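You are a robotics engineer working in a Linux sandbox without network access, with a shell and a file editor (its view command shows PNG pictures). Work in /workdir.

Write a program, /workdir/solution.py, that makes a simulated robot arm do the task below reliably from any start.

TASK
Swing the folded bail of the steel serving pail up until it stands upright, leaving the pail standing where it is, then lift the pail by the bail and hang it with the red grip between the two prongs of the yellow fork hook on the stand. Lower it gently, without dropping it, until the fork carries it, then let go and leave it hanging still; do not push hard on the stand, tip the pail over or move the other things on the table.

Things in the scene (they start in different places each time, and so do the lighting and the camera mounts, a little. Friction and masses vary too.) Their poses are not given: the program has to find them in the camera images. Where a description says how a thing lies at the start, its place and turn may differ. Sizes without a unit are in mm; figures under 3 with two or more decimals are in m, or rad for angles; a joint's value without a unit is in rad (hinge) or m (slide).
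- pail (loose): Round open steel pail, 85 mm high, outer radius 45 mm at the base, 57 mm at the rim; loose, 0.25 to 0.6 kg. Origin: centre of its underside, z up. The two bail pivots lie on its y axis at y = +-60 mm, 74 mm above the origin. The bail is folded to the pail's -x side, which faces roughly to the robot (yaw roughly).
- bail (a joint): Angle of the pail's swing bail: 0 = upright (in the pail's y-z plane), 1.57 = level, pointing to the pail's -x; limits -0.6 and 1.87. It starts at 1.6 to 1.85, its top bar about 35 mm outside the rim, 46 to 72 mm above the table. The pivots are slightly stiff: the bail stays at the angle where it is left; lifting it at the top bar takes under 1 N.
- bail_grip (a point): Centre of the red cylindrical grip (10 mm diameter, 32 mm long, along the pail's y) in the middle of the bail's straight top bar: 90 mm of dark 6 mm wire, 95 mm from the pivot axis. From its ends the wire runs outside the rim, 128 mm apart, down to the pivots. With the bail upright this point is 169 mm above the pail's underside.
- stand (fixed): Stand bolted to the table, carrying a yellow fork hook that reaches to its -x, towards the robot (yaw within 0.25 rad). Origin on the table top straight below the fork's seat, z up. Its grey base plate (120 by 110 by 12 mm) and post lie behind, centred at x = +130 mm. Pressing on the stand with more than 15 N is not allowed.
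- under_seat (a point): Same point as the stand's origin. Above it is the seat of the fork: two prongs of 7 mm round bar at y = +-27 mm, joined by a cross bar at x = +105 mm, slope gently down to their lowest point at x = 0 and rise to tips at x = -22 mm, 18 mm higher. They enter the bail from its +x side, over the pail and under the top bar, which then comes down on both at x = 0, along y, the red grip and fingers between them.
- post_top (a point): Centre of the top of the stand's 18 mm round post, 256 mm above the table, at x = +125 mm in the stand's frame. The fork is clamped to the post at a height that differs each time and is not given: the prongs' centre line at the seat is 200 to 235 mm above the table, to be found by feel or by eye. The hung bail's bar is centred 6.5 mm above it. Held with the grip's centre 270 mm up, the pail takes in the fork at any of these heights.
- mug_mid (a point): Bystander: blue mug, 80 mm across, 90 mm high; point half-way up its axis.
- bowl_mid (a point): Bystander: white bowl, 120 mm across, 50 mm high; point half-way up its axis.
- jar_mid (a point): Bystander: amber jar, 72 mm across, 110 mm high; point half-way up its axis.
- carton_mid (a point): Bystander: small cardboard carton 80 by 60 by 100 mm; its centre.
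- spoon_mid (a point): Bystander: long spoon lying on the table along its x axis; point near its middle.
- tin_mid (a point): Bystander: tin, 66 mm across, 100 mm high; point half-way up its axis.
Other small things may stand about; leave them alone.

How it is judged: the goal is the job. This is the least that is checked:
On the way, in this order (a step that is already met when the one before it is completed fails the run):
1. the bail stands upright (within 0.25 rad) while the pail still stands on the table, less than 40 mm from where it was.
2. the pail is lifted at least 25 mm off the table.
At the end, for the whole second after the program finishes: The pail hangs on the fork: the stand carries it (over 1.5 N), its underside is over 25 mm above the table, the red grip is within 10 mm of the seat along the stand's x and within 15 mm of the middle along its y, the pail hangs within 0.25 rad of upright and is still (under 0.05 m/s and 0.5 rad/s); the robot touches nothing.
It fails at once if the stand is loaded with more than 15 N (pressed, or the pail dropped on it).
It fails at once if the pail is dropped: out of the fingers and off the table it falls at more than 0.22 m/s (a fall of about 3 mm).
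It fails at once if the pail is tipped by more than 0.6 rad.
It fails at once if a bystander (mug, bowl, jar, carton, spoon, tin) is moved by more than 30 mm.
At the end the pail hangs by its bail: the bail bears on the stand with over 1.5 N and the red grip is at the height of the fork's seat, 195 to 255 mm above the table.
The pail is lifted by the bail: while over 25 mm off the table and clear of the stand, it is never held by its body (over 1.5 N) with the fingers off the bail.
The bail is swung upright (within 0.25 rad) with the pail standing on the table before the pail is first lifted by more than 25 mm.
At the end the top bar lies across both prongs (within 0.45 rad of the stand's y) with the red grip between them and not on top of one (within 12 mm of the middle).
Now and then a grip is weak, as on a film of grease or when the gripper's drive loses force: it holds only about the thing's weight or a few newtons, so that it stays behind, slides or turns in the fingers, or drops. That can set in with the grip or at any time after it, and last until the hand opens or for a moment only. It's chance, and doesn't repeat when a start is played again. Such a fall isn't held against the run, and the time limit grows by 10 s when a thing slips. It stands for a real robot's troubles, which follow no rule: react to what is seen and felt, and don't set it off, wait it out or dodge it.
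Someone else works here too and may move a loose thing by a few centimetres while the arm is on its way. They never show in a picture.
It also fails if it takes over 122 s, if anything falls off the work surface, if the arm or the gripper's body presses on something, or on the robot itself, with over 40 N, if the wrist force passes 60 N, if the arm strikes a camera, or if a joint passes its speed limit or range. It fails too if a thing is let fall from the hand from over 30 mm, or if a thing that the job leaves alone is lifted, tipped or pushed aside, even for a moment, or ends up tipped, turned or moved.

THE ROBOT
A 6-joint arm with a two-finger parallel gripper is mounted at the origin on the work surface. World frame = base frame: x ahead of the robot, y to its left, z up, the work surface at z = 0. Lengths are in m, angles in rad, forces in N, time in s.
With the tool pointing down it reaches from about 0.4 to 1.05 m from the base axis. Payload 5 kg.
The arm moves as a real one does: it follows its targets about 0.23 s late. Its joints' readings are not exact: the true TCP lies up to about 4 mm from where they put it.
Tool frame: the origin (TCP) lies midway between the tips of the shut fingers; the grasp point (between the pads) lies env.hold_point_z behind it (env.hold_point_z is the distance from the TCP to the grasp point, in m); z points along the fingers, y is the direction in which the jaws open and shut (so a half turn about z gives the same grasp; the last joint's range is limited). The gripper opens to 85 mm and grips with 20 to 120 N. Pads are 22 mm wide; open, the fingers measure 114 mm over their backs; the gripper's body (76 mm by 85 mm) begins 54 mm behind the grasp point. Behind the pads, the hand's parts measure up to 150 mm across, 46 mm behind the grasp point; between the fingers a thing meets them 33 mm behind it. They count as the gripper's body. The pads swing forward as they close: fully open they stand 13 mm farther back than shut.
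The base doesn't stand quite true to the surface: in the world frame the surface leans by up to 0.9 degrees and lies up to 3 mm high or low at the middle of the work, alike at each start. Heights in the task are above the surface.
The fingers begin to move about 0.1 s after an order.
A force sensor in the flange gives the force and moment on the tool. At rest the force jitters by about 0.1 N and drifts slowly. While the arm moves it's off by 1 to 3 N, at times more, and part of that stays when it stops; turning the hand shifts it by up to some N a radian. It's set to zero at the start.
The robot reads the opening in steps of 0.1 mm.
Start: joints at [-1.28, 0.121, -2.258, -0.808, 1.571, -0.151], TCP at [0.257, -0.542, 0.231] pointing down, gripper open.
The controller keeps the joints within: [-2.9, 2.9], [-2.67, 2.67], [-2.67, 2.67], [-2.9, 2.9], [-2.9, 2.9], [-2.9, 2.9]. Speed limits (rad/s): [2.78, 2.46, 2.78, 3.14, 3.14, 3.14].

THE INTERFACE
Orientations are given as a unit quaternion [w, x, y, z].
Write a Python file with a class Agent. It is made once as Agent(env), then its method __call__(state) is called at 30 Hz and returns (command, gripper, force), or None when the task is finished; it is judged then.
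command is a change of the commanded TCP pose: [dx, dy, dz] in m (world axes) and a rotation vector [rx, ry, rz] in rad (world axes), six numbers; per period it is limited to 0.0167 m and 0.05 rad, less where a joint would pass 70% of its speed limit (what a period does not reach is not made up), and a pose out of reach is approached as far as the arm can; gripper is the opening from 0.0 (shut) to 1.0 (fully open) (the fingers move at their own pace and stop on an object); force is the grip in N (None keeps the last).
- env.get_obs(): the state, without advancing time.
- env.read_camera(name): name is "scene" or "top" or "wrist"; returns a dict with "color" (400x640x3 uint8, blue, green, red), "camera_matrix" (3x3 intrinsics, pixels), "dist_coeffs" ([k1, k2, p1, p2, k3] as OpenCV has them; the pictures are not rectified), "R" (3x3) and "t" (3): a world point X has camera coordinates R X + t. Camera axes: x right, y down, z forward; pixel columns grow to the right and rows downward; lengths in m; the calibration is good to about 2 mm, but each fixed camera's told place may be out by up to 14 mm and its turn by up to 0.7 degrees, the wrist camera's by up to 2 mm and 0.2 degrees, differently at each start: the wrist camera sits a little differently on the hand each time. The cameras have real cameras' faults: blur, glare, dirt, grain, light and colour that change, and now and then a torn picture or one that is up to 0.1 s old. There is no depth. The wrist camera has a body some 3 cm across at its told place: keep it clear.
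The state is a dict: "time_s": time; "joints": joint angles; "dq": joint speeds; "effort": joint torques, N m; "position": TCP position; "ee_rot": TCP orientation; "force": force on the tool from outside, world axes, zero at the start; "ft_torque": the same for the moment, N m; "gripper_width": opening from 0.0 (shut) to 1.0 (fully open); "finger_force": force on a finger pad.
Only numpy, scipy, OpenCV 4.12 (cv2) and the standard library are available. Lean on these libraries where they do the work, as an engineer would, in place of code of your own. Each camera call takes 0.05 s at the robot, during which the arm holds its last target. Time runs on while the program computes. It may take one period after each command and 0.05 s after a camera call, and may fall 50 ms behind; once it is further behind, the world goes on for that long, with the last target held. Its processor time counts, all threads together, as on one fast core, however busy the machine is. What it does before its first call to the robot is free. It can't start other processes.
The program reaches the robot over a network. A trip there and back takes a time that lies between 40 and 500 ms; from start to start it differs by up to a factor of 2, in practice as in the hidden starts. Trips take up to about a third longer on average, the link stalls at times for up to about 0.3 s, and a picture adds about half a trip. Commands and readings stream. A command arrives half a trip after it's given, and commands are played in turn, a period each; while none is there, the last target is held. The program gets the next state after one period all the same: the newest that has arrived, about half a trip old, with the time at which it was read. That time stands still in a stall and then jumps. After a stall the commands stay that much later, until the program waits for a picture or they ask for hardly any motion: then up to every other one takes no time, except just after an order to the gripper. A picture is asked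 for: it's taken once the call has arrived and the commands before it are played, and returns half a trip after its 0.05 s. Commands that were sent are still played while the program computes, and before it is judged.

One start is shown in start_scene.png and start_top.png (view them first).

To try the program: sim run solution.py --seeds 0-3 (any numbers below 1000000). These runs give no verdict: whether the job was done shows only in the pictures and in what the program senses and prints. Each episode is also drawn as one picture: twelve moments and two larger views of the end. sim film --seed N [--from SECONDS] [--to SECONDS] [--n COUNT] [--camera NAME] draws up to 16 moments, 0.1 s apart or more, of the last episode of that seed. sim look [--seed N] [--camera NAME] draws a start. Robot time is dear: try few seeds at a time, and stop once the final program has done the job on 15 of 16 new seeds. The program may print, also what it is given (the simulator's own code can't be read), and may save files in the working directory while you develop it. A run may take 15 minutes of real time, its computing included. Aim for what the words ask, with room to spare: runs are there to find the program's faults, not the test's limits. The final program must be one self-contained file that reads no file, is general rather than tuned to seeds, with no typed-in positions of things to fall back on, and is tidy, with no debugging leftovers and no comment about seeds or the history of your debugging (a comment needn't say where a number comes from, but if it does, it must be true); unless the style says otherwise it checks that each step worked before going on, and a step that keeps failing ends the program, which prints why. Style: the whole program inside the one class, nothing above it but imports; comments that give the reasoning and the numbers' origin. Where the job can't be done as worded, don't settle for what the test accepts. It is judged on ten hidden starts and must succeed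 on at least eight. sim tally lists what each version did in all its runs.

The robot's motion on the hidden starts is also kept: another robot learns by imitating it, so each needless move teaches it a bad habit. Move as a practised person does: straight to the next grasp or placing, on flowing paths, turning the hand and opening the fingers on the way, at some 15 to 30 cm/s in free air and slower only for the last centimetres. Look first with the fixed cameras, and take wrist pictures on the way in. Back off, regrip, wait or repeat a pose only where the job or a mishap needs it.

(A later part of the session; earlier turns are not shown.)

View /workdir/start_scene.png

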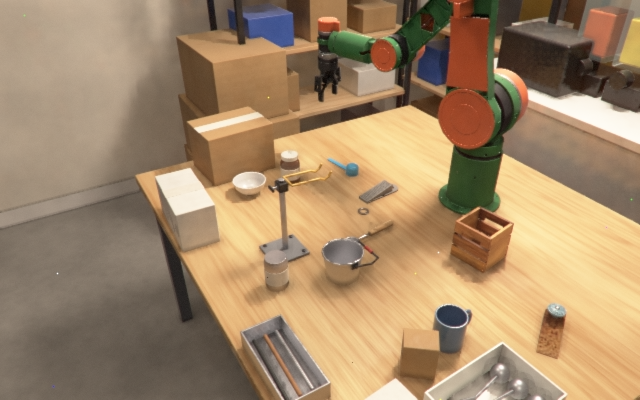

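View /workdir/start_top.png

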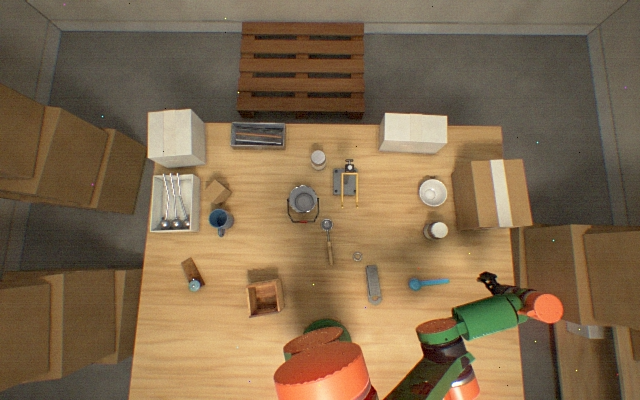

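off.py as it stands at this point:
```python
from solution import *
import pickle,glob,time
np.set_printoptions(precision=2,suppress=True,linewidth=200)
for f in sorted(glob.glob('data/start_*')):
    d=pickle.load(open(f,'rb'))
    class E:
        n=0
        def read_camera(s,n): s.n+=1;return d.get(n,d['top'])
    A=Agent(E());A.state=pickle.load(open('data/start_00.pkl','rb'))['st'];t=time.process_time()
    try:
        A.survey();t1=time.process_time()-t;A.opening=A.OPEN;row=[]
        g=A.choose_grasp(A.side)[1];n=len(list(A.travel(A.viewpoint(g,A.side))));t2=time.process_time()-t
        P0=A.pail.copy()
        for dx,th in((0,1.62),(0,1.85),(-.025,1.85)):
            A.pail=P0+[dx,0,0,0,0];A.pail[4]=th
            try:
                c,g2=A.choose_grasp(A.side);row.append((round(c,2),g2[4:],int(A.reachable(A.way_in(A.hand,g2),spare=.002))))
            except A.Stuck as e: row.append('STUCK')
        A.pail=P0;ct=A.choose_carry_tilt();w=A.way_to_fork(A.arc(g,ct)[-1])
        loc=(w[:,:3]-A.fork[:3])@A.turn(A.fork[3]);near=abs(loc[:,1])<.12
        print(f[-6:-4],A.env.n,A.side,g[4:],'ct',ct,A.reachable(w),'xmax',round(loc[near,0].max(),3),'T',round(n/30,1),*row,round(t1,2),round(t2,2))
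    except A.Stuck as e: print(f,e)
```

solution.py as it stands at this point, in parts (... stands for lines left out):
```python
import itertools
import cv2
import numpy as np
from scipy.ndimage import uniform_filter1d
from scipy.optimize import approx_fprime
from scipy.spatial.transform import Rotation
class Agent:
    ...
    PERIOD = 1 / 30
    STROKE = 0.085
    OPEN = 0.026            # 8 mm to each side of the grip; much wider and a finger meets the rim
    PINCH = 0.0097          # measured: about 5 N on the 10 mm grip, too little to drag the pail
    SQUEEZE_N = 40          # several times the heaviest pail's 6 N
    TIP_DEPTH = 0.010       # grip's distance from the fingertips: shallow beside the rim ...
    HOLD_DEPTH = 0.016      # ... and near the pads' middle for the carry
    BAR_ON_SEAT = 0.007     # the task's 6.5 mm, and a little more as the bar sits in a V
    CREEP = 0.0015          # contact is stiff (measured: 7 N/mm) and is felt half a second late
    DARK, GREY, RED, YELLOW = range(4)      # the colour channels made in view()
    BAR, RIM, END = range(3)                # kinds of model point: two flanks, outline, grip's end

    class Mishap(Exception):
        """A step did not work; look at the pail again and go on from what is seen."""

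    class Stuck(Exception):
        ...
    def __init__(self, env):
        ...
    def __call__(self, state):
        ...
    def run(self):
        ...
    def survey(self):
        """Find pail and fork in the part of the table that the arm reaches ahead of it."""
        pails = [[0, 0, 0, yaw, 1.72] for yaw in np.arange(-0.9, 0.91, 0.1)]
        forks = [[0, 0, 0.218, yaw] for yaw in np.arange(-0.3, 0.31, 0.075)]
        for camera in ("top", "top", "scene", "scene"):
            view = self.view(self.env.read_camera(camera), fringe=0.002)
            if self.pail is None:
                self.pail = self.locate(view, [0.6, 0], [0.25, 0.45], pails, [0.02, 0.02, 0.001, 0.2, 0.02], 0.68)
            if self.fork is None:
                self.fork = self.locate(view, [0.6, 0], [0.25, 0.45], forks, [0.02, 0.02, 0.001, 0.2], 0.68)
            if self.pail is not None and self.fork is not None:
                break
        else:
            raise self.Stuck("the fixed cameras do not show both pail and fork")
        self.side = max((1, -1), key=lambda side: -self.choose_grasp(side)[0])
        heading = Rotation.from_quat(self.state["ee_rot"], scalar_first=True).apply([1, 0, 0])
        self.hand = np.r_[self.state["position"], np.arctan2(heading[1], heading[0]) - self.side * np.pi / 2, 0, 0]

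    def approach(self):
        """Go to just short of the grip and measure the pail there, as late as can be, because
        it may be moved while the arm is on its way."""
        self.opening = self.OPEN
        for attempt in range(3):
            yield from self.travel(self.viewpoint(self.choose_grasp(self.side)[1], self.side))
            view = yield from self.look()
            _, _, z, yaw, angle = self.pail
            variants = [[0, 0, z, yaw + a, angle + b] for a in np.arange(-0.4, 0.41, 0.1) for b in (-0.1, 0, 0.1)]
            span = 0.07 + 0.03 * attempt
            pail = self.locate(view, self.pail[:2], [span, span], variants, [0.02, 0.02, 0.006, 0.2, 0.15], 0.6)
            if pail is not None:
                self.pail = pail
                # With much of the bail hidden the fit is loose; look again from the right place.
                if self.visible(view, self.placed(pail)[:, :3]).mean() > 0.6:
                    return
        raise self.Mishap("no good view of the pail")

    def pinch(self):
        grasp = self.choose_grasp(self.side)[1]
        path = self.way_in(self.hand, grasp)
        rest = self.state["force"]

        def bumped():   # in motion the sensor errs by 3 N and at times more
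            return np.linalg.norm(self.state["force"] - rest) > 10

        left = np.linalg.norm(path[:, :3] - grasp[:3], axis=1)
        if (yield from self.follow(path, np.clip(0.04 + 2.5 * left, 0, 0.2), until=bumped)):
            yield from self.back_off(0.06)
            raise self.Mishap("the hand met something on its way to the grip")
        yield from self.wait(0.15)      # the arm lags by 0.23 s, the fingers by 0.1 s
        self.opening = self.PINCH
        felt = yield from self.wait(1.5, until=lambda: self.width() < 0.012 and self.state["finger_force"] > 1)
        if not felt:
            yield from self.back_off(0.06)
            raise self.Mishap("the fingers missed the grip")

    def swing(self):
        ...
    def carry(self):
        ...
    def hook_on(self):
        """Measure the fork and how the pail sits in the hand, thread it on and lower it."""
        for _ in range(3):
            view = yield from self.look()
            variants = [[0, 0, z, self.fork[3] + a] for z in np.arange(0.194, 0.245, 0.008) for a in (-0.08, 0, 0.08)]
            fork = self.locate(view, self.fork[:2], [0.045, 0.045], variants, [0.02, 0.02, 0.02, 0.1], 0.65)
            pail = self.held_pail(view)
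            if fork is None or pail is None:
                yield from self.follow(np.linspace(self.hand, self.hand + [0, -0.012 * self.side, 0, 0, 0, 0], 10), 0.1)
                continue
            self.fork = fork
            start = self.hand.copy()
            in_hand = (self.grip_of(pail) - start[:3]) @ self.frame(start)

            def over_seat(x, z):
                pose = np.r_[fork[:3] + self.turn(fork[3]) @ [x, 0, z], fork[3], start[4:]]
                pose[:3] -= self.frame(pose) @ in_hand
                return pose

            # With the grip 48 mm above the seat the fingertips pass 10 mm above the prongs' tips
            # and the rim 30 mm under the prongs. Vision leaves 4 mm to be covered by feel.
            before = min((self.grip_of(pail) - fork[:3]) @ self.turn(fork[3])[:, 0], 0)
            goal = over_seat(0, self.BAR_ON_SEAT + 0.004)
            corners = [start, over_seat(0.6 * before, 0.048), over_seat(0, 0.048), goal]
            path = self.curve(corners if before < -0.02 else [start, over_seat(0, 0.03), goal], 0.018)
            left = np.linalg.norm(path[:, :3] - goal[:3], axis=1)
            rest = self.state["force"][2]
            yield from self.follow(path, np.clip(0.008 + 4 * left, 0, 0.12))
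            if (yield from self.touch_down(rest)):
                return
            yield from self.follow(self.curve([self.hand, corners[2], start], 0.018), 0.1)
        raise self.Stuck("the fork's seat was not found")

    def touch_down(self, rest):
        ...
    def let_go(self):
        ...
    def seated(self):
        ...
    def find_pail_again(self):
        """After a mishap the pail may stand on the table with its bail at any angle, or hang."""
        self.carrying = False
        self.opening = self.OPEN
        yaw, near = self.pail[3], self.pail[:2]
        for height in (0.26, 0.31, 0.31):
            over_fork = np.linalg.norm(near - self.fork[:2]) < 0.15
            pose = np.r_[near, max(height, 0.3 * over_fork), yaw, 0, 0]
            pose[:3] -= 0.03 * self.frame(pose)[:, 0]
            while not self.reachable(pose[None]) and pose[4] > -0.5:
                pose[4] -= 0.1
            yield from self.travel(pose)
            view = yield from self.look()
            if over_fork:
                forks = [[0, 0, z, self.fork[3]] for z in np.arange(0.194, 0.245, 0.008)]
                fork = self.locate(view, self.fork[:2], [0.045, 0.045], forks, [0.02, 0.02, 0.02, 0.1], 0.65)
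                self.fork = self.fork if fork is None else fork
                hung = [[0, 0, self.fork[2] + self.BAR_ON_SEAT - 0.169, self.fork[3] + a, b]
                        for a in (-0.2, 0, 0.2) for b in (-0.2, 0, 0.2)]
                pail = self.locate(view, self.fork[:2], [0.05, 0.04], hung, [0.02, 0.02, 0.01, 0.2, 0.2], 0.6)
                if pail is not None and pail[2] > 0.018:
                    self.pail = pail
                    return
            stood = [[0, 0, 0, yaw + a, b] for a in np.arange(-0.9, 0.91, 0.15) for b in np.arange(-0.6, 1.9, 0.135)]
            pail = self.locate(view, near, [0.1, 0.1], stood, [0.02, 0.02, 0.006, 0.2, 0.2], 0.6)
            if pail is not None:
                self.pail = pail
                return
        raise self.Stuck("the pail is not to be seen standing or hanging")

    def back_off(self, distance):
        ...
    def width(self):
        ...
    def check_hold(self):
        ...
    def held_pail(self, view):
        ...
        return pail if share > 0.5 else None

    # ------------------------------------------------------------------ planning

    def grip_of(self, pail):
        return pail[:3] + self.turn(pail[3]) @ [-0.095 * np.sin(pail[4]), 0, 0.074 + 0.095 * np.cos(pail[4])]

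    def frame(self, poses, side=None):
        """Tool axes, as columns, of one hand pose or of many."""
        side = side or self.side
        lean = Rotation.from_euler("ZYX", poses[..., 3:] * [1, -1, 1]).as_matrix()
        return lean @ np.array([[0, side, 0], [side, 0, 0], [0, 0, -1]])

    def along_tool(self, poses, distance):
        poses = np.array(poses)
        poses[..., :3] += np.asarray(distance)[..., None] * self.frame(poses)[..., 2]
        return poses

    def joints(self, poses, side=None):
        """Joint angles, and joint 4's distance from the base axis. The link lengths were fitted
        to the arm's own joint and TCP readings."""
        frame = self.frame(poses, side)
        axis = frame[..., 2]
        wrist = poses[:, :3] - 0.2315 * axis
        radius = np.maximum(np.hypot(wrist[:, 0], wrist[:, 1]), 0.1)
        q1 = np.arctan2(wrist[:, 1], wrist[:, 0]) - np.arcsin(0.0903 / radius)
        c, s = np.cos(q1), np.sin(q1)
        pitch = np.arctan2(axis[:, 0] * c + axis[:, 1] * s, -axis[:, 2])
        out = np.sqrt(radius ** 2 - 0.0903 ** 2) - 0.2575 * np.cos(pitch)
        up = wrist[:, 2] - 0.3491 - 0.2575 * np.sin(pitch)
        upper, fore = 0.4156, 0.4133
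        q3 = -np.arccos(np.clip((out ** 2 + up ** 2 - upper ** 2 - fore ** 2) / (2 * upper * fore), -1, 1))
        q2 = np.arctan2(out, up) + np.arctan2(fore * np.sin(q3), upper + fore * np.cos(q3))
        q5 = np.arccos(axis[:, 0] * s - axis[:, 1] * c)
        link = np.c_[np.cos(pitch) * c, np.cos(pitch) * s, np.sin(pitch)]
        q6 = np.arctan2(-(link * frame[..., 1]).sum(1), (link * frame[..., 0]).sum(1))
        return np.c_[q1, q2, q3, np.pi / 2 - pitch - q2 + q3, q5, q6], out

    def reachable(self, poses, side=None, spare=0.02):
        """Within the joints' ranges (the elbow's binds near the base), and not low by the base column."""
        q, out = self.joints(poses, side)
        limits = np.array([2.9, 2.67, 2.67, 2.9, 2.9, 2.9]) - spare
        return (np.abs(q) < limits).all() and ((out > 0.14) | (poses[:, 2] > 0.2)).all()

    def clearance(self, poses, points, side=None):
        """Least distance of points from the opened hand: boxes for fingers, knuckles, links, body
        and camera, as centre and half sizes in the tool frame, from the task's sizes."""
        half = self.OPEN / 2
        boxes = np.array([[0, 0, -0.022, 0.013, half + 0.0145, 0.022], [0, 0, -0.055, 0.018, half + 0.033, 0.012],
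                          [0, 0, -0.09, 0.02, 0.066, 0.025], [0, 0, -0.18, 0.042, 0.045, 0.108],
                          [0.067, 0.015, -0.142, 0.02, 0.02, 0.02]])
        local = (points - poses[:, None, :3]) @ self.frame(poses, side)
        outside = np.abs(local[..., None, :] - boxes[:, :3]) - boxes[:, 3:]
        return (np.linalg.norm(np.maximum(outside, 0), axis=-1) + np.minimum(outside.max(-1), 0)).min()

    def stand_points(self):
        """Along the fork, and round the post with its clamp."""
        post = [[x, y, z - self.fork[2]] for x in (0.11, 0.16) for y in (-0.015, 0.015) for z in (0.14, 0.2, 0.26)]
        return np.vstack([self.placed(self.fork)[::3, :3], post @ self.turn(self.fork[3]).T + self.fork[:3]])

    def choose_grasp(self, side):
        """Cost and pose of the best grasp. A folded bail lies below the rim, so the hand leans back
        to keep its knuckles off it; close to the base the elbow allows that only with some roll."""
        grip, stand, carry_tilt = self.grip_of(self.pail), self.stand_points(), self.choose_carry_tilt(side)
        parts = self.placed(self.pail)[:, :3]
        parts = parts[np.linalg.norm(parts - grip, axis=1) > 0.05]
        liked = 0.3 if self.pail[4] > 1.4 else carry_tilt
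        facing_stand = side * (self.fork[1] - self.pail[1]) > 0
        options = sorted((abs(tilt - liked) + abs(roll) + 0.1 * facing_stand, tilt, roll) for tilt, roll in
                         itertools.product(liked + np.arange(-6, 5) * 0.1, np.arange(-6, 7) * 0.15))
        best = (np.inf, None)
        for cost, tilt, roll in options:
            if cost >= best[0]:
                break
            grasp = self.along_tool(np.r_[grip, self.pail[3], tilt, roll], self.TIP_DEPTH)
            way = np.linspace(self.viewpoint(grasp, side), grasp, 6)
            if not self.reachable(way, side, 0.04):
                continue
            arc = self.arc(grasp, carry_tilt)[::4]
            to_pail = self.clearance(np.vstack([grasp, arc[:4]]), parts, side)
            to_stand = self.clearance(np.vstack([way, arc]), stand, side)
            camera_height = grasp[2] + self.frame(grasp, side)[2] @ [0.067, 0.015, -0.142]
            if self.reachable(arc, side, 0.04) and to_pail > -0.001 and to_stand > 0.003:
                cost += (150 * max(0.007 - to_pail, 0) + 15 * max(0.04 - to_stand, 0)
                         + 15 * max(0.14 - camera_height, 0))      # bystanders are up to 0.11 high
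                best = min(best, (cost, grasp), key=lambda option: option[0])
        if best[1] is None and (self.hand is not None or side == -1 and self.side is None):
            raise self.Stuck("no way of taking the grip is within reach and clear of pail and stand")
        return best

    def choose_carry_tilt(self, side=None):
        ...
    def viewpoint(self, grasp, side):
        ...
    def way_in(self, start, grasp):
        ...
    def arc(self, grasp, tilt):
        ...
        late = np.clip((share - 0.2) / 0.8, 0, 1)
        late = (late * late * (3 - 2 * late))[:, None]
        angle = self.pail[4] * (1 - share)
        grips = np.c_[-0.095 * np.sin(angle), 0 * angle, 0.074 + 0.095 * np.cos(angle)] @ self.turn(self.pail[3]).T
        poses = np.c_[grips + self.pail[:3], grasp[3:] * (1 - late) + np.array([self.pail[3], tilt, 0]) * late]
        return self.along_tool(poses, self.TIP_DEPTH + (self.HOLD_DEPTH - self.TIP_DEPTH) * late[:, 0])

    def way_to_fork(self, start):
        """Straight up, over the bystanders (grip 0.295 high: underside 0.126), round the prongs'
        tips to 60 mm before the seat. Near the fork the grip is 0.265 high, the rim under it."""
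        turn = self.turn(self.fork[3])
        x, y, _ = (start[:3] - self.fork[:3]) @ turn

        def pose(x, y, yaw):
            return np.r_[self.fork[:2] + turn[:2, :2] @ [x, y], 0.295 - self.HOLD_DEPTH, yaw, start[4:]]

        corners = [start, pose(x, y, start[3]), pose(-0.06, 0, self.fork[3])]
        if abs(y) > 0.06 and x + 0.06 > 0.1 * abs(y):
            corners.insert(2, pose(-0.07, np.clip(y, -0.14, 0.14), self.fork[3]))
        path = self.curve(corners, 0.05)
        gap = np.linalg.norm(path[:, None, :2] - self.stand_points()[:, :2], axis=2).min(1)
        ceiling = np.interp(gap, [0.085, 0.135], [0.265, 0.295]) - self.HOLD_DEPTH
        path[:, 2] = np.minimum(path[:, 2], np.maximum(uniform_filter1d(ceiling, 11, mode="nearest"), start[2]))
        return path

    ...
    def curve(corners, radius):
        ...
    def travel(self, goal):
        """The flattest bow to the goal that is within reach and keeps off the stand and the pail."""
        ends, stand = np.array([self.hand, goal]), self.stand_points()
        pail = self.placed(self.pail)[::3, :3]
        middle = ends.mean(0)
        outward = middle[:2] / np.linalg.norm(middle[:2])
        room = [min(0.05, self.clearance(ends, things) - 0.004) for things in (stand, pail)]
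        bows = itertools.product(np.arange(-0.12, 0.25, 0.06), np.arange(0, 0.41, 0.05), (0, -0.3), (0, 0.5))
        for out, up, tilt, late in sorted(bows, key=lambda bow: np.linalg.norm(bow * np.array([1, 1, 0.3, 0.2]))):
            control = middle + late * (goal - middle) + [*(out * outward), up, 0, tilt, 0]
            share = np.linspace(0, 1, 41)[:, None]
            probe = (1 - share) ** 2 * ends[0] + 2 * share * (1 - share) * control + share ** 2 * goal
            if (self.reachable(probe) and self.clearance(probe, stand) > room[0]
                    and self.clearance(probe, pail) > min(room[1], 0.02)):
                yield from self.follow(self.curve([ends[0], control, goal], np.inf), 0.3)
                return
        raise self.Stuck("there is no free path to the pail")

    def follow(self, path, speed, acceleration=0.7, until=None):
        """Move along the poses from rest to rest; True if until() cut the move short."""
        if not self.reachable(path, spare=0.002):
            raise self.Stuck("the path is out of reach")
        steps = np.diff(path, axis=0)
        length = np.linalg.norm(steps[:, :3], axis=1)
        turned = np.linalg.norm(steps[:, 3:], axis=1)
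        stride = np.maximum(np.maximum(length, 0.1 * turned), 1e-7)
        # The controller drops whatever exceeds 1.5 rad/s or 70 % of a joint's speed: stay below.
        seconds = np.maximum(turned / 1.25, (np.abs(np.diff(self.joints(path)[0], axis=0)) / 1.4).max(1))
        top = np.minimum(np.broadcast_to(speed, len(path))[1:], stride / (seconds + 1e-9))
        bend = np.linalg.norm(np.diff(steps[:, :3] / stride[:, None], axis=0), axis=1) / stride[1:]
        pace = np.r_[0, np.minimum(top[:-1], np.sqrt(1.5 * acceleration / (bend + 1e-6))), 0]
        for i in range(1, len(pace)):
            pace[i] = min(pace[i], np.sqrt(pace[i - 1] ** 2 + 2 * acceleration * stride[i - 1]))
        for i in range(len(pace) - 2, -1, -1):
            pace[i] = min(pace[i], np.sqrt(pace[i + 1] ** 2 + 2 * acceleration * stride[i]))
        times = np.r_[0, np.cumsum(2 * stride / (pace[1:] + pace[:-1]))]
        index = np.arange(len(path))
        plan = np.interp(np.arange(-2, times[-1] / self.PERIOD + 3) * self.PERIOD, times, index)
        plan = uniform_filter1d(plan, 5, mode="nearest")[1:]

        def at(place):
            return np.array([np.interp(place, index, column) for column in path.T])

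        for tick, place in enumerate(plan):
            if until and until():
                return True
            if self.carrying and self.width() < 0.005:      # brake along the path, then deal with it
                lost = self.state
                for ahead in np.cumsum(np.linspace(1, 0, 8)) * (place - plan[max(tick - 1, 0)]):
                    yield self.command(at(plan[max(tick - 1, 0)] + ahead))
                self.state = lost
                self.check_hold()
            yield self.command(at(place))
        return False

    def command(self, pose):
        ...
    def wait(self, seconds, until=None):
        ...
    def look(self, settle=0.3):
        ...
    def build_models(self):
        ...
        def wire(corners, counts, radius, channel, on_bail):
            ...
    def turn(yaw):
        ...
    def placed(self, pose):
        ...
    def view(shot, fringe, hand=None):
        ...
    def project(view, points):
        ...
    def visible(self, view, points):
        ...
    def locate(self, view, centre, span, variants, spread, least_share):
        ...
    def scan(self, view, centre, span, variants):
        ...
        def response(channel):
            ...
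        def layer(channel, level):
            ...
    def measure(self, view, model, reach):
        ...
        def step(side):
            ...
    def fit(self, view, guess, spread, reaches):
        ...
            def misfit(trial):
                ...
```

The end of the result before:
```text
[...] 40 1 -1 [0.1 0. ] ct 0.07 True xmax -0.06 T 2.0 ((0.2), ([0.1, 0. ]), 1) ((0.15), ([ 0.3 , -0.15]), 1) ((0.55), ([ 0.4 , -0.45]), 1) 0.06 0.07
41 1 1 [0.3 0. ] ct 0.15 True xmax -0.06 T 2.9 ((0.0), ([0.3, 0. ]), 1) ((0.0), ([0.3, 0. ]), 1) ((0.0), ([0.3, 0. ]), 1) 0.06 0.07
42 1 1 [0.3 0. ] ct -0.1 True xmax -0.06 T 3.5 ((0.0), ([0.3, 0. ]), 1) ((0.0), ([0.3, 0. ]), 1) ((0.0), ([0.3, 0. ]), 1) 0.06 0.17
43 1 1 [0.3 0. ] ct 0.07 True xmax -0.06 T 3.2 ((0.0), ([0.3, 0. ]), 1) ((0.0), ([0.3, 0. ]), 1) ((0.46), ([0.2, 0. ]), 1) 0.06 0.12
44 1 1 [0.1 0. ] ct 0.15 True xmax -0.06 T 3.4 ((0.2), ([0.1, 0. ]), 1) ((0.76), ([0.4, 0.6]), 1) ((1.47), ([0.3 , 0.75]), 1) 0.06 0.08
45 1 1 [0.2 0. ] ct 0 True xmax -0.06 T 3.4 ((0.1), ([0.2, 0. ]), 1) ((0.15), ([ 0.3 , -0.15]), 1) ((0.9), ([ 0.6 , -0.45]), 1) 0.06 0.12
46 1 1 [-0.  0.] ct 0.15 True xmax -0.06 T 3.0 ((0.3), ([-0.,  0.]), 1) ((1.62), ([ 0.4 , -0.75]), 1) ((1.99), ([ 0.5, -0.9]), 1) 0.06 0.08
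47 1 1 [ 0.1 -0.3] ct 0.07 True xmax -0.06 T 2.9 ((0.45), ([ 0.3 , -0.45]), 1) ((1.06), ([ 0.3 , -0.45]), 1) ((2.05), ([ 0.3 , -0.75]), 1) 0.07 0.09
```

```bash
cd /workdir; python3 - <<'E'
s=open('solution.py').read()
def cut(a,b,new):
    global s
    i=s.index(a);j=s.index(b,i);s=s[:i]+new+s[j:]
def rep(a,b):
    global s
    assert a in s,a
    s=s.replace(a,b)
cut("        self.side = max((1, -1)","        heading =",'''        costs = {}
        for self.side in (1, -1):       # other things equal, keep the camera away from the stand
            costs[self.side] = self.choose_grasp()[0] + 0.1 * (self.side * (self.fork[1] - self.pail[1]) > 0)
        self.side = min(costs, key=costs.get)
''')
rep("yield from self.travel(self.viewpoint(self.choose_grasp(self.side)[1], self.side))","yield from self.travel(self.way_in(self.choose_grasp()[1])[0])")
cut("        grasp = self.choose_grasp(self.side)[1]","        rest = self.state",'''        cost, attitude = self.choose_grasp()
        if cost > self.UNSAFE:
            raise self.Stuck("no way of taking the grip is within reach and clear of pail and stand")
        path = self.way_in(attitude, self.hand)
''')
rep("path[:, :3] - grasp[:3], axis=1)","path[:, :3] - path[-1, :3], axis=1)")
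rep("    DARK, GREY,","    UNSAFE = 100            # the cost of a grasp that is out of reach or runs into something\n    DARK, GREY,")
rep('''            while not self.reachable(pose[None]) and pose[4] > -0.5:
                pose[4] -= 0.1
''','''            pose[4] = min(0, self.most_tilt(pose[None], 0)[0] - 0.05)
''')
cut("    def frame(self","    def along_tool",'''    def frame(self, poses):
        """Tool axes, as columns, of one hand pose or of many."""
        lean = Rotation.from_euler("ZYX", poses[..., 3:] * [1, -1, 1]).as_matrix()
        return lean @ np.array([[0, self.side, 0], [self.side, 0, 0], [0, 0, -1]])

''')
rep("def joints(self, poses, side=None)","def joints(self, poses)")
rep("def clearance(self, poses, points, side=None)","def clearance(self, poses, points)")
rep("self.frame(poses, side)","self.frame(poses)")
cut("    def reachable(","    def clearance",'''    def reachable(self, poses, spare=0.002):
        """Which poses are within the joints' ranges, and do not bring joint 4 low by the base column."""
        q, out = self.joints(poses)
        limits = np.array([2.9, 2.67, 2.67, 2.9, 2.9, 2.9]) - spare
        return (np.abs(q) < limits).all(1) & ((out > 0.135) | (poses[:, 2] > 0.2))

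    def most_tilt(self, poses, depth):
        """How far the hand can lean back about each pose's point, which lies depth behind the
        fingertips. Near the base the elbow's limit binds, most of all 0.1 to 0.2 above the table."""
        tilts = np.arange(-0.6, 0.71, 0.05)
        trials = np.repeat(poses, len(tilts), axis=0)
        trials[:, 4] = np.tile(tilts, len(poses))
        q, out = self.joints(self.along_tool(trials, np.repeat(np.broadcast_to(depth, len(poses)), len(tilts))))
        room = np.minimum(q[:, 2] + 2.66, np.where(trials[:, 2] > 0.2, 1, out - 0.14)).reshape(len(poses), -1)
        return np.array([np.interp(0, -row, tilts) for row in np.minimum.accumulate(room, axis=1)])

    def eased(self, poses, depth):
        """The path of the fingertips, leaning back less where need be, by at most 15 rad/m."""
        way = np.r_[0, np.cumsum(np.linalg.norm(np.diff(self.along_tool(poses, depth)[:, :3], axis=0), axis=1))]
        most = (self.most_tilt(poses, depth) + 15 * np.abs(way[:, None] - way)).min(1)
        poses = poses.copy()
        poses[:, 4] = np.minimum(poses[:, 4], most)
        return self.along_tool(poses, depth)

''')
cut("    def choose_grasp","    def way_to_fork",'''    def choose_grasp(self):
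        """Cost and (tilt, roll) of the best grasp. A folded bail lies below the rim, so the hand leans
        back to keep its knuckles off it; close to the base the elbow allows that only with some roll."""
        grip, stand, carry_tilt = self.grip_of(self.pail), self.stand_points(), self.choose_carry_tilt()
        parts = self.placed(self.pail)[:, :3]
        parts = parts[np.linalg.norm(parts - grip, axis=1) > 0.03 + 0.02 * (self.pail_parts[:, 9] == 1)]
        liked = 0.3 if self.pail[4] > 1.4 else carry_tilt
        best = (np.inf, None)
        for cost, tilt, roll in sorted((abs(more) + abs(roll), liked + more, roll)
                                       for more in (0, 0.3, -0.3) for roll in np.arange(-6, 7) * 0.15):
            if cost >= best[0]:
                break
            way = self.way_in((tilt, roll), count=12)
            whole = np.vstack([way, self.arc(way[-1], carry_tilt, count=16)])
            to_pail, to_stand = self.clearance(whole, parts), self.clearance(whole, stand)
            camera_height = way[-1, 2] + self.frame(way[-1])[2] @ [0.067, 0.015, -0.142]
            cost += (100 * max(0.006 - to_pail, 0) + 15 * max(0.04 - to_stand, 0)
                     + 15 * max(0.14 - camera_height, 0)        # bystanders are up to 0.11 high
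                     + self.UNSAFE * (int(to_pail < -0.004 or to_stand < 0) + 2 * (not self.reachable(whole).all())))
            best = min(best, (cost, (tilt, roll)))
        return best

    def choose_carry_tilt(self):
        """Leaning back a little shows the camera more of the fork. The tilt cannot change once the
        grip is squeezed, so it must suit the whole carry, even if the fork is 25 mm nearer."""
        upright = np.r_[self.pail[:3] + [0, 0, 0.169 - self.HOLD_DEPTH], self.pail[3], 0, 0]
        lowest = np.r_[self.fork[:2] - [0.025, 0], 0.18, self.fork[3], 0, 0]
        return min(0.15, self.most_tilt(np.vstack([self.way_to_fork(upright)[::8], lowest]), 0).min() - 0.03)

    def way_in(self, attitude, start=None, count=45):
        """Down the tool's axis to the grip. It begins at the viewpoint: above rim and bystanders
        whatever the fixed camera's error, and 30 mm aside so that the fingers hide less of the
        pail. From another start the difference is taken up 30 mm before the grip."""
        aim = np.r_[self.grip_of(self.pail), self.pail[3], attitude]
        depth = np.linspace(-max(0.075, (0.125 - aim[2]) / -self.frame(aim)[2, 2]), self.TIP_DEPTH, count)
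        fade = np.clip((depth + 0.025) / (depth[0] + 0.025), 0, 1)[:, None] ** 2
        if start is None:
            return self.eased(aim + fade * np.r_[-0.03 * self.frame(aim)[:, 0], 0, 0, 0], depth)
        path = self.eased(aim + fade * (self.along_tool(start, -depth[0]) - aim), depth)
        return path + fade * (start - path[0])

    def arc(self, grasp, tilt, count=70):
        """From the grasp to the upright bail, taking up the carrying attitude on the way."""
        share = np.linspace(0, 1, count)
        blend = (share * share * (3 - 2 * share))[:, None]
        grips = [self.grip_of(np.r_[self.pail[:4], angle]) for angle in self.pail[4] * (1 - share)]
        attitude = grasp[3:] + (np.array([self.pail[3], tilt, 0]) - grasp[3:]) * blend ** [1, 1, 2]
        path = self.eased(np.c_[grips, attitude], self.TIP_DEPTH + (self.HOLD_DEPTH - self.TIP_DEPTH) * blend[:, 0])
        return path + (1 - share[:, None]) ** 4 * (grasp - path[0])

''')
rep("if (self.reachable(probe) and","if (self.reachable(probe).all() and")
rep("if not self.reachable(path, spare=0.002):","if not self.reachable(path, spare=-0.004).all():")
open('solution.py','w').write(s)
s=open('off.py').read()
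rep("g=A.choose_grasp(A.side)[1];n=len(list(A.travel(A.viewpoint(g,A.side))))","g=A.way_in(A.choose_grasp()[1]);n=len(list(A.travel(g[0])));g=g[-1]")
rep("c,g2=A.choose_grasp(A.side);row.append((round(c,2),g2[4:],int(A.reachable(A.way_in(A.hand,g2),spare=.002))))","c,at=A.choose_grasp();w=A.way_in(at,A.hand);a=A.arc(w[-1],A.choose_carry_tilt());pp=A.placed(A.pail);row.append('| c%.2f t%.2f r%.2f cl%d q%.3f'%(c,*w[-1,4:],1e3*A.clearance(np.vstack([w,a]),pp[pp[:,9]==0,:3]),A.joints(np.vstack([w,a]))[0][:,2].min()))")
rep("A.reachable(w),","A.reachable(w).all(),");rep("'ct',ct","'ct',round(ct,2)")
open('off.py','w').write(s)
E
OMP_NUM_THREADS=1 python3 off.py
```

```text
00 1 1 [0.3 0. ] ct 0.12 True xmax -0.06 T 3.3 | c0.00 t0.30 r0.00 cl7 q-2.509 | c0.00 t0.30 r0.00 cl7 q-2.509 | c0.00 t0.30 r0.00 cl7 q-2.509 0.08 0.15
01 1 -1 [0.3 0. ] ct 0.15 True xmax -0.06 T 1.9 | c0.00 t0.30 r0.00 cl7 q-2.556 | c0.00 t0.30 r0.00 cl7 q-2.556 | c0.00 t0.30 r0.00 cl7 q-2.556 0.07 0.09
02 1 1 [0.3 0. ] ct 0.15 True xmax -0.06 T 3.1 | c0.00 t0.30 r0.00 cl7 q-2.530 | c0.00 t0.30 r0.00 cl7 q-2.530 | c0.00 t0.30 r0.00 cl7 q-2.530 0.07 0.1
03 1 -1 [0.3 0. ] ct 0.14 True xmax -0.06 T 1.9 | c0.00 t0.30 r0.00 cl7 q-2.537 | c0.00 t0.30 r0.00 cl7 q-2.537 | c0.00 t0.30 r0.00 cl7 q-2.537 0.07 0.09
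04 1 1 [0.3 0. ] ct 0.15 True xmax -0.06 T 3.5 | c0.00 t0.30 r0.00 cl7 q-2.516 | c0.00 t0.30 r0.00 cl7 q-2.516 | c0.00 t0.30 r0.00 cl7 q-2.516 0.07 0.11
05 1 -1 [0.3 0. ] ct 0.15 True xmax -0.06 T 2.2 | c0.00 t0.30 r0.00 cl7 q-2.661 | c0.00 t0.30 r0.00 cl7 q-2.661 | c0.00 t0.30 r0.00 cl7 q-2.661 0.07 0.09
06 1 1 [-0.17  0.  ] ct 0.15 True xmax -0.06 T 2.8 | c0.00 t-0.17 r0.00 cl7 q-2.660 | c0.88 t0.24 r-0.45 cl0 q-2.666 | c1.71 t0.30 r-0.75 cl2 q-2.660 0.08 0.11
07 1 -1 [0.3 0. ] ct 0.15 True xmax -0.06 T 2.5 | c0.00 t0.30 r0.00 cl7 q-2.661 | c0.00 t0.30 r0.00 cl7 q-2.661 | c0.00 t0.30 r0.00 cl7 q-2.661 0.07 0.09
08 1 1 [0.3 0. ] ct 0.15 True xmax -0.06 T 2.9 | c0.00 t0.30 r0.00 cl7 q-2.661 | c0.00 t0.30 r0.00 cl7 q-2.661 | c0.00 t0.30 r0.00 cl7 q-2.661 0.07 0.09
09 1 -1 [0.3 0. ] ct 0.15 True xmax -0.06 T 2.3 | c0.00 t0.30 r0.00 cl7 q-2.405 | c0.00 t0.30 r0.00 cl7 q-2.405 | c0.00 t0.30 r0.00 cl7 q-2.405 0.07 0.09
10 1 1 [0.3 0. ] ct 0.13 True xmax -0.06 T 3.1 | c0.00 t0.30 r0.00 cl7 q-2.661 | c0.00 t0.30 r0.00 cl7 q-2.661 | c0.00 t0.30 r0.00 cl7 q-2.661 0.07 0.1
11 1 1 [0.3 0. ] ct 0.15 True xmax -0.055 T 3.5 | c0.00 t0.30 r0.00 cl7 q-2.614 | c0.00 t0.30 r0.00 cl7 q-2.614 | c0.00 t0.30 r0.00 cl7 q-2.614 0.07 0.11
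12 1 -1 [0.3 0. ] ct 0.15 True xmax -0.06 T 2.5 | c0.00 t0.30 r0.00 cl7 q-2.555 | c0.00 t0.30 r0.00 cl7 q-2.555 | c0.00 t0.30 r0.00 cl7 q-2.557 0.07 0.09
13 1 -1 [0.3 0. ] ct 0.15 True xmax -0.06 T 2.4 | c0.00 t0.30 r0.00 cl7 q-2.581 | c0.00 t0.30 r0.00 cl7 q-2.581 | c0.00 t0.30 r0.00 cl7 q-2.581 0.07 0.09
14 1 -1 [0.3 0. ] ct 0.15 True xmax -0.05 T 2.1 | c0.00 t0.30 r0.00 cl7 q-2.660 | c0.00 t0.30 r0.00 cl7 q-2.660 | c0.00 t0.30 r0.00 cl7 q-2.660 0.07 0.09
15 1 1 [0.3 0. ] ct 0.15 True xmax -0.06 T 2.9 | c0.00 t0.30 r0.00 cl7 q-2.660 | c0.00 t0.30 r0.00 cl7 q-2.660 | c0.00 t0.30 r0.00 cl7 q-2.661 0.07 0.1
16 1 -1 [-0.14  0.  ] ct 0.15 True xmax -0.051 T 2.3 | c0.00 t-0.16 r0.00 cl7 q-2.660 | c1.41 t0.11 r0.45 cl-2 q-2.660 | c1.75 t0.15 r0.60 cl-1 q-2.660 0.09 0.11
17 1 1 [-0.1  0. ] ct 0.1 True xmax -0.06 T 2.9 | c0.00 t-0.11 r0.00 cl8 q-2.660 | c0.43 t0.30 r-0.30 cl4 q-2.661 | c0.94 t0.26 r-0.45 cl1 q-2.660 0.07 0.1
18 1 -1 [0.3 0. ] ct 0.15 True xmax -0.06 T 2.2 | c0.00 t0.30 r0.00 cl7 q-2.616 | c0.00 t0.30 r0.00 cl7 q-2.616 | c0.00 t0.30 r0.00 cl7 q-2.626 0.07 0.09
19 1 -1 [0.3 0. ] ct 0.08 True xmax -0.06 T 2.4 | c0.00 t0.30 r0.00 cl7 q-2.648 | c0.00 t0.30 r0.00 cl7 q-2.648 | c0.00 t0.30 r0.00 cl7 q-2.653 0.07 0.09
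20 1 -1 [0.3 0. ] ct 0.15 True xmax -0.053 T 2.0 | c0.00 t0.30 r0.00 cl7 q-2.661 | c0.00 t0.30 r0.00 cl7 q-2.661 | c0.00 t0.30 r0.00 cl7 q-2.661 0.07 0.09
21 1 1 [0.3 0. ] ct 0.15 True xmax -0.06 T 3.5 | c0.00 t0.30 r0.00 cl7 q-2.463 | c0.00 t0.30 r0.00 cl7 q-2.463 | c0.00 t0.30 r0.00 cl7 q-2.463 0.07 0.1
22 1 -1 [0.3 0. ] ct 0.13 True xmax -0.06 T 2.3 | c0.00 t0.30 r0.00 cl7 q-2.573 | c0.00 t0.30 r0.00 cl7 q-2.573 | c0.00 t0.30 r0.00 cl7 q-2.573 0.07 0.09
23 1 1 [0.3 0. ] ct 0.15 True xmax -0.06 T 3.1 | c0.00 t0.30 r0.00 cl7 q-2.661 | c0.00 t0.30 r0.00 cl7 q-2.661 | c0.00 t0.30 r0.00 cl6 q-2.661 0.07 0.1
24 1 -1 [0.3 0. ] ct 0.1 True xmax -0.06 T 2.4 | c0.00 t0.30 r0.00 cl7 q-2.588 | c0.00 t0.30 r0.00 cl7 q-2.588 | c0.00 t0.30 r0.00 cl7 q-2.588 0.07 0.09
25 1 1 [0.3 0. ] ct 0.13 True xmax -0.06 T 2.8 | c0.00 t0.30 r0.00 cl7 q-2.661 | c0.00 t0.30 r0.00 cl7 q-2.661 | c0.07 t0.22 r0.00 cl5 q-2.664 0.07 0.1
26 1 1 [0.3 0. ] ct 0.08 True xmax -0.05 T 3.2 | c0.00 t0.30 r0.00 cl7 q-2.661 | c0.00 t0.30 r0.00 cl7 q-2.661 | c0.00 t0.30 r0.00 cl7 q-2.661 0.07 0.11
27 1 -1 [0.3 0. ] ct 0.11 True xmax -0.06 T 2.4 | c0.00 t0.30 r0.00 cl7 q-2.661 | c0.00 t0.30 r0.00 cl7 q-2.661 | c0.00 t0.30 r0.00 cl7 q-2.661 0.07 0.09
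28 1 1 [0.3 0. ] ct -0.1 True xmax -0.06 T 3.6 | c0.00 t0.30 r0.00 cl7 q-2.377 | c0.00 t0.30 r0.00 cl7 q-2.377 | c0.00 t0.30 r0.00 cl7 q-2.377 0.07 0.13
29 1 1 [0.3 0. ] ct 0.09 True xmax -0.06 T 3.8 | c0.00 t0.30 r0.00 cl7 q-2.660 | c0.00 t0.30 r0.00 cl7 q-2.660 | c0.00 t0.30 r0.00 cl7 q-2.660 0.07 0.13
30 1 1 [0.3 0. ] ct 0.15 True xmax -0.06 T 3.5 | c0.00 t0.30 r0.00 cl7 q-2.618 | c0.00 t0.30 r0.00 cl7 q-2.618 | c0.00 t0.30 r0.00 cl7 q-2.618 0.07 0.13
31 1 -1 [0.08 0.  ] ct 0.15 True xmax -0.06 T 2.3 | c0.00 t0.03 r0.00 cl8 q-2.660 | c0.00 t0.25 r0.00 cl6 q-2.663 | c1.10 t0.24 r0.45 cl0 q-2.660 0.07 0.08
32 1 -1 [0.3 0. ] ct 0.15 True xmax -0.048 T 2.4 | c0.00 t0.30 r0.00 cl7 q-2.661 | c0.00 t0.30 r0.00 cl7 q-2.661 | c0.15 t0.30 r-0.15 cl7 q-2.661 0.07 0.09
33 1 -1 [0.3 0. ] ct 0.15 True xmax -0.06 T 2.3 | c0.00 t0.30 r0.00 cl7 q-2.574 | c0.00 t0.30 r0.00 cl7 q-2.574 | c0.00 t0.30 r0.00 cl7 q-2.574 0.07 0.09
34 1 1 [-0.1  0. ] ct 0.15 True xmax -0.05 T 3.2 | c0.00 t-0.12 r0.00 cl8 q-2.660 | c0.77 t0.30 r-0.45 cl3 q-2.661 | c1.35 t0.23 r-0.60 cl0 q-2.667 0.07 0.1
35 1 -1 [0.3 0. ] ct 0.15 True xmax -0.06 T 2.2 | c0.00 t0.30 r0.00 cl7 q-2.660 | c0.00 t0.30 r0.00 cl7 q-2.660 | c0.00 t0.30 r0.00 cl7 q-2.660 0.07 0.09
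36 1 1 [0.3 0. ] ct 0.15 True xmax -0.06 T 3.0 | c0.00 t0.30 r0.00 cl7 q-2.661 | c0.00 t0.30 r0.00 cl7 q-2.661 | c0.00 t0.30 r0.00 cl7 q-2.661 0.07 0.09
37 1 -1 [0.3 0. ] ct 0.15 True xmax -0.06 T 2.1 | c0.00 t0.30 r0.00 cl7 q-2.451 | c0.00 t0.30 r0.00 cl7 q-2.451 | c0.00 t0.30 r0.00 cl7 q-2.451 0.07 0.09
38 1 1 [0.3 0. ] ct 0.15 True xmax -0.06 T 2.8 | c0.00 t0.30 r0.00 cl7 q-2.661 | c0.00 t0.30 r0.00 cl7 q-2.661 | c0.00 t0.30 r0.00 cl7 q-2.661 0.07 0.09
39 1 -1 [0.3 0. ] ct 0.15 True xmax -0.06 T 2.0 | c0.00 t0.30 r0.00 cl7 q-2.517 | c0.00 t0.30 r0.00 cl7 q-2.517 | c0.00 t0.30 r0.00 cl7 q-2.517 0.07 0.09
40 1 -1 [0.3 0. ] ct 0.08 True xmax -0.06 T 2.0 | c0.00 t0.30 r0.00 cl7 q-2.661 | c0.00 t0.30 r0.00 cl7 q-2.661 | c0.00 t0.30 r0.00 cl7 q-2.661 0.07 0.09
41 1 1 [0.3 0. ] ct 0.15 True xmax -0.06 T 2.9 | c0.00 t0.30 r0.00 cl7 q-2.486 | c0.00 t0.30 r0.00 cl7 q-2.486 | c0.00 t0.30 r0.00 cl7 q-2.487 0.07 0.09
42 1 1 [0.3 0. ] ct -0.09 True xmax -0.06 T 3.5 | c0.00 t0.30 r0.00 cl7 q-2.483 | c0.00 t0.30 r0.00 cl7 q-2.483 | c0.00 t0.30 r0.00 cl7 q-2.487 0.07 0.19
43 1 1 [0.3 0. ] ct 0.12 True xmax -0.06 T 3.2 | c0.00 t0.30 r0.00 cl7 q-2.613 | c0.00 t0.30 r0.00 cl7 q-2.613 | c0.00 t0.30 r0.00 cl7 q-2.616 0.07 0.15
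44 1 1 [0.3 0. ] ct 0.15 True xmax -0.06 T 3.4 | c0.00 t0.30 r0.00 cl7 q-2.661 | c0.00 t0.30 r0.00 cl7 q-2.661 | c0.00 t0.30 r0.00 cl7 q-2.661 0.07 0.1
45 1 1 [0.3 0. ] ct 0.02 True xmax -0.06 T 3.6 | c0.00 t0.30 r0.00 cl7 q-2.646 | c0.00 t0.30 r0.00 cl7 q-2.646 | c0.00 t0.30 r0.00 cl7 q-2.646 0.07 0.14
46 1 1 [0.3 0. ] ct 0.15 True xmax -0.06 T 3.0 | c0.00 t0.30 r0.00 cl7 q-2.661 | c0.00 t0.30 r0.00 cl7 q-2.661 | c0.00 t0.30 r0.00 cl7 q-2.661 0.07 0.1
47 1 1 [0.1 0. ] ct 0.11 True xmax -0.06 T 2.9 | c0.00 t0.02 r0.00 cl8 q-2.661 | c0.00 t0.30 r0.00 cl6 q-2.663 | c0.43 t0.30 r-0.30 cl4 q-2.660 0.07 0.1
```

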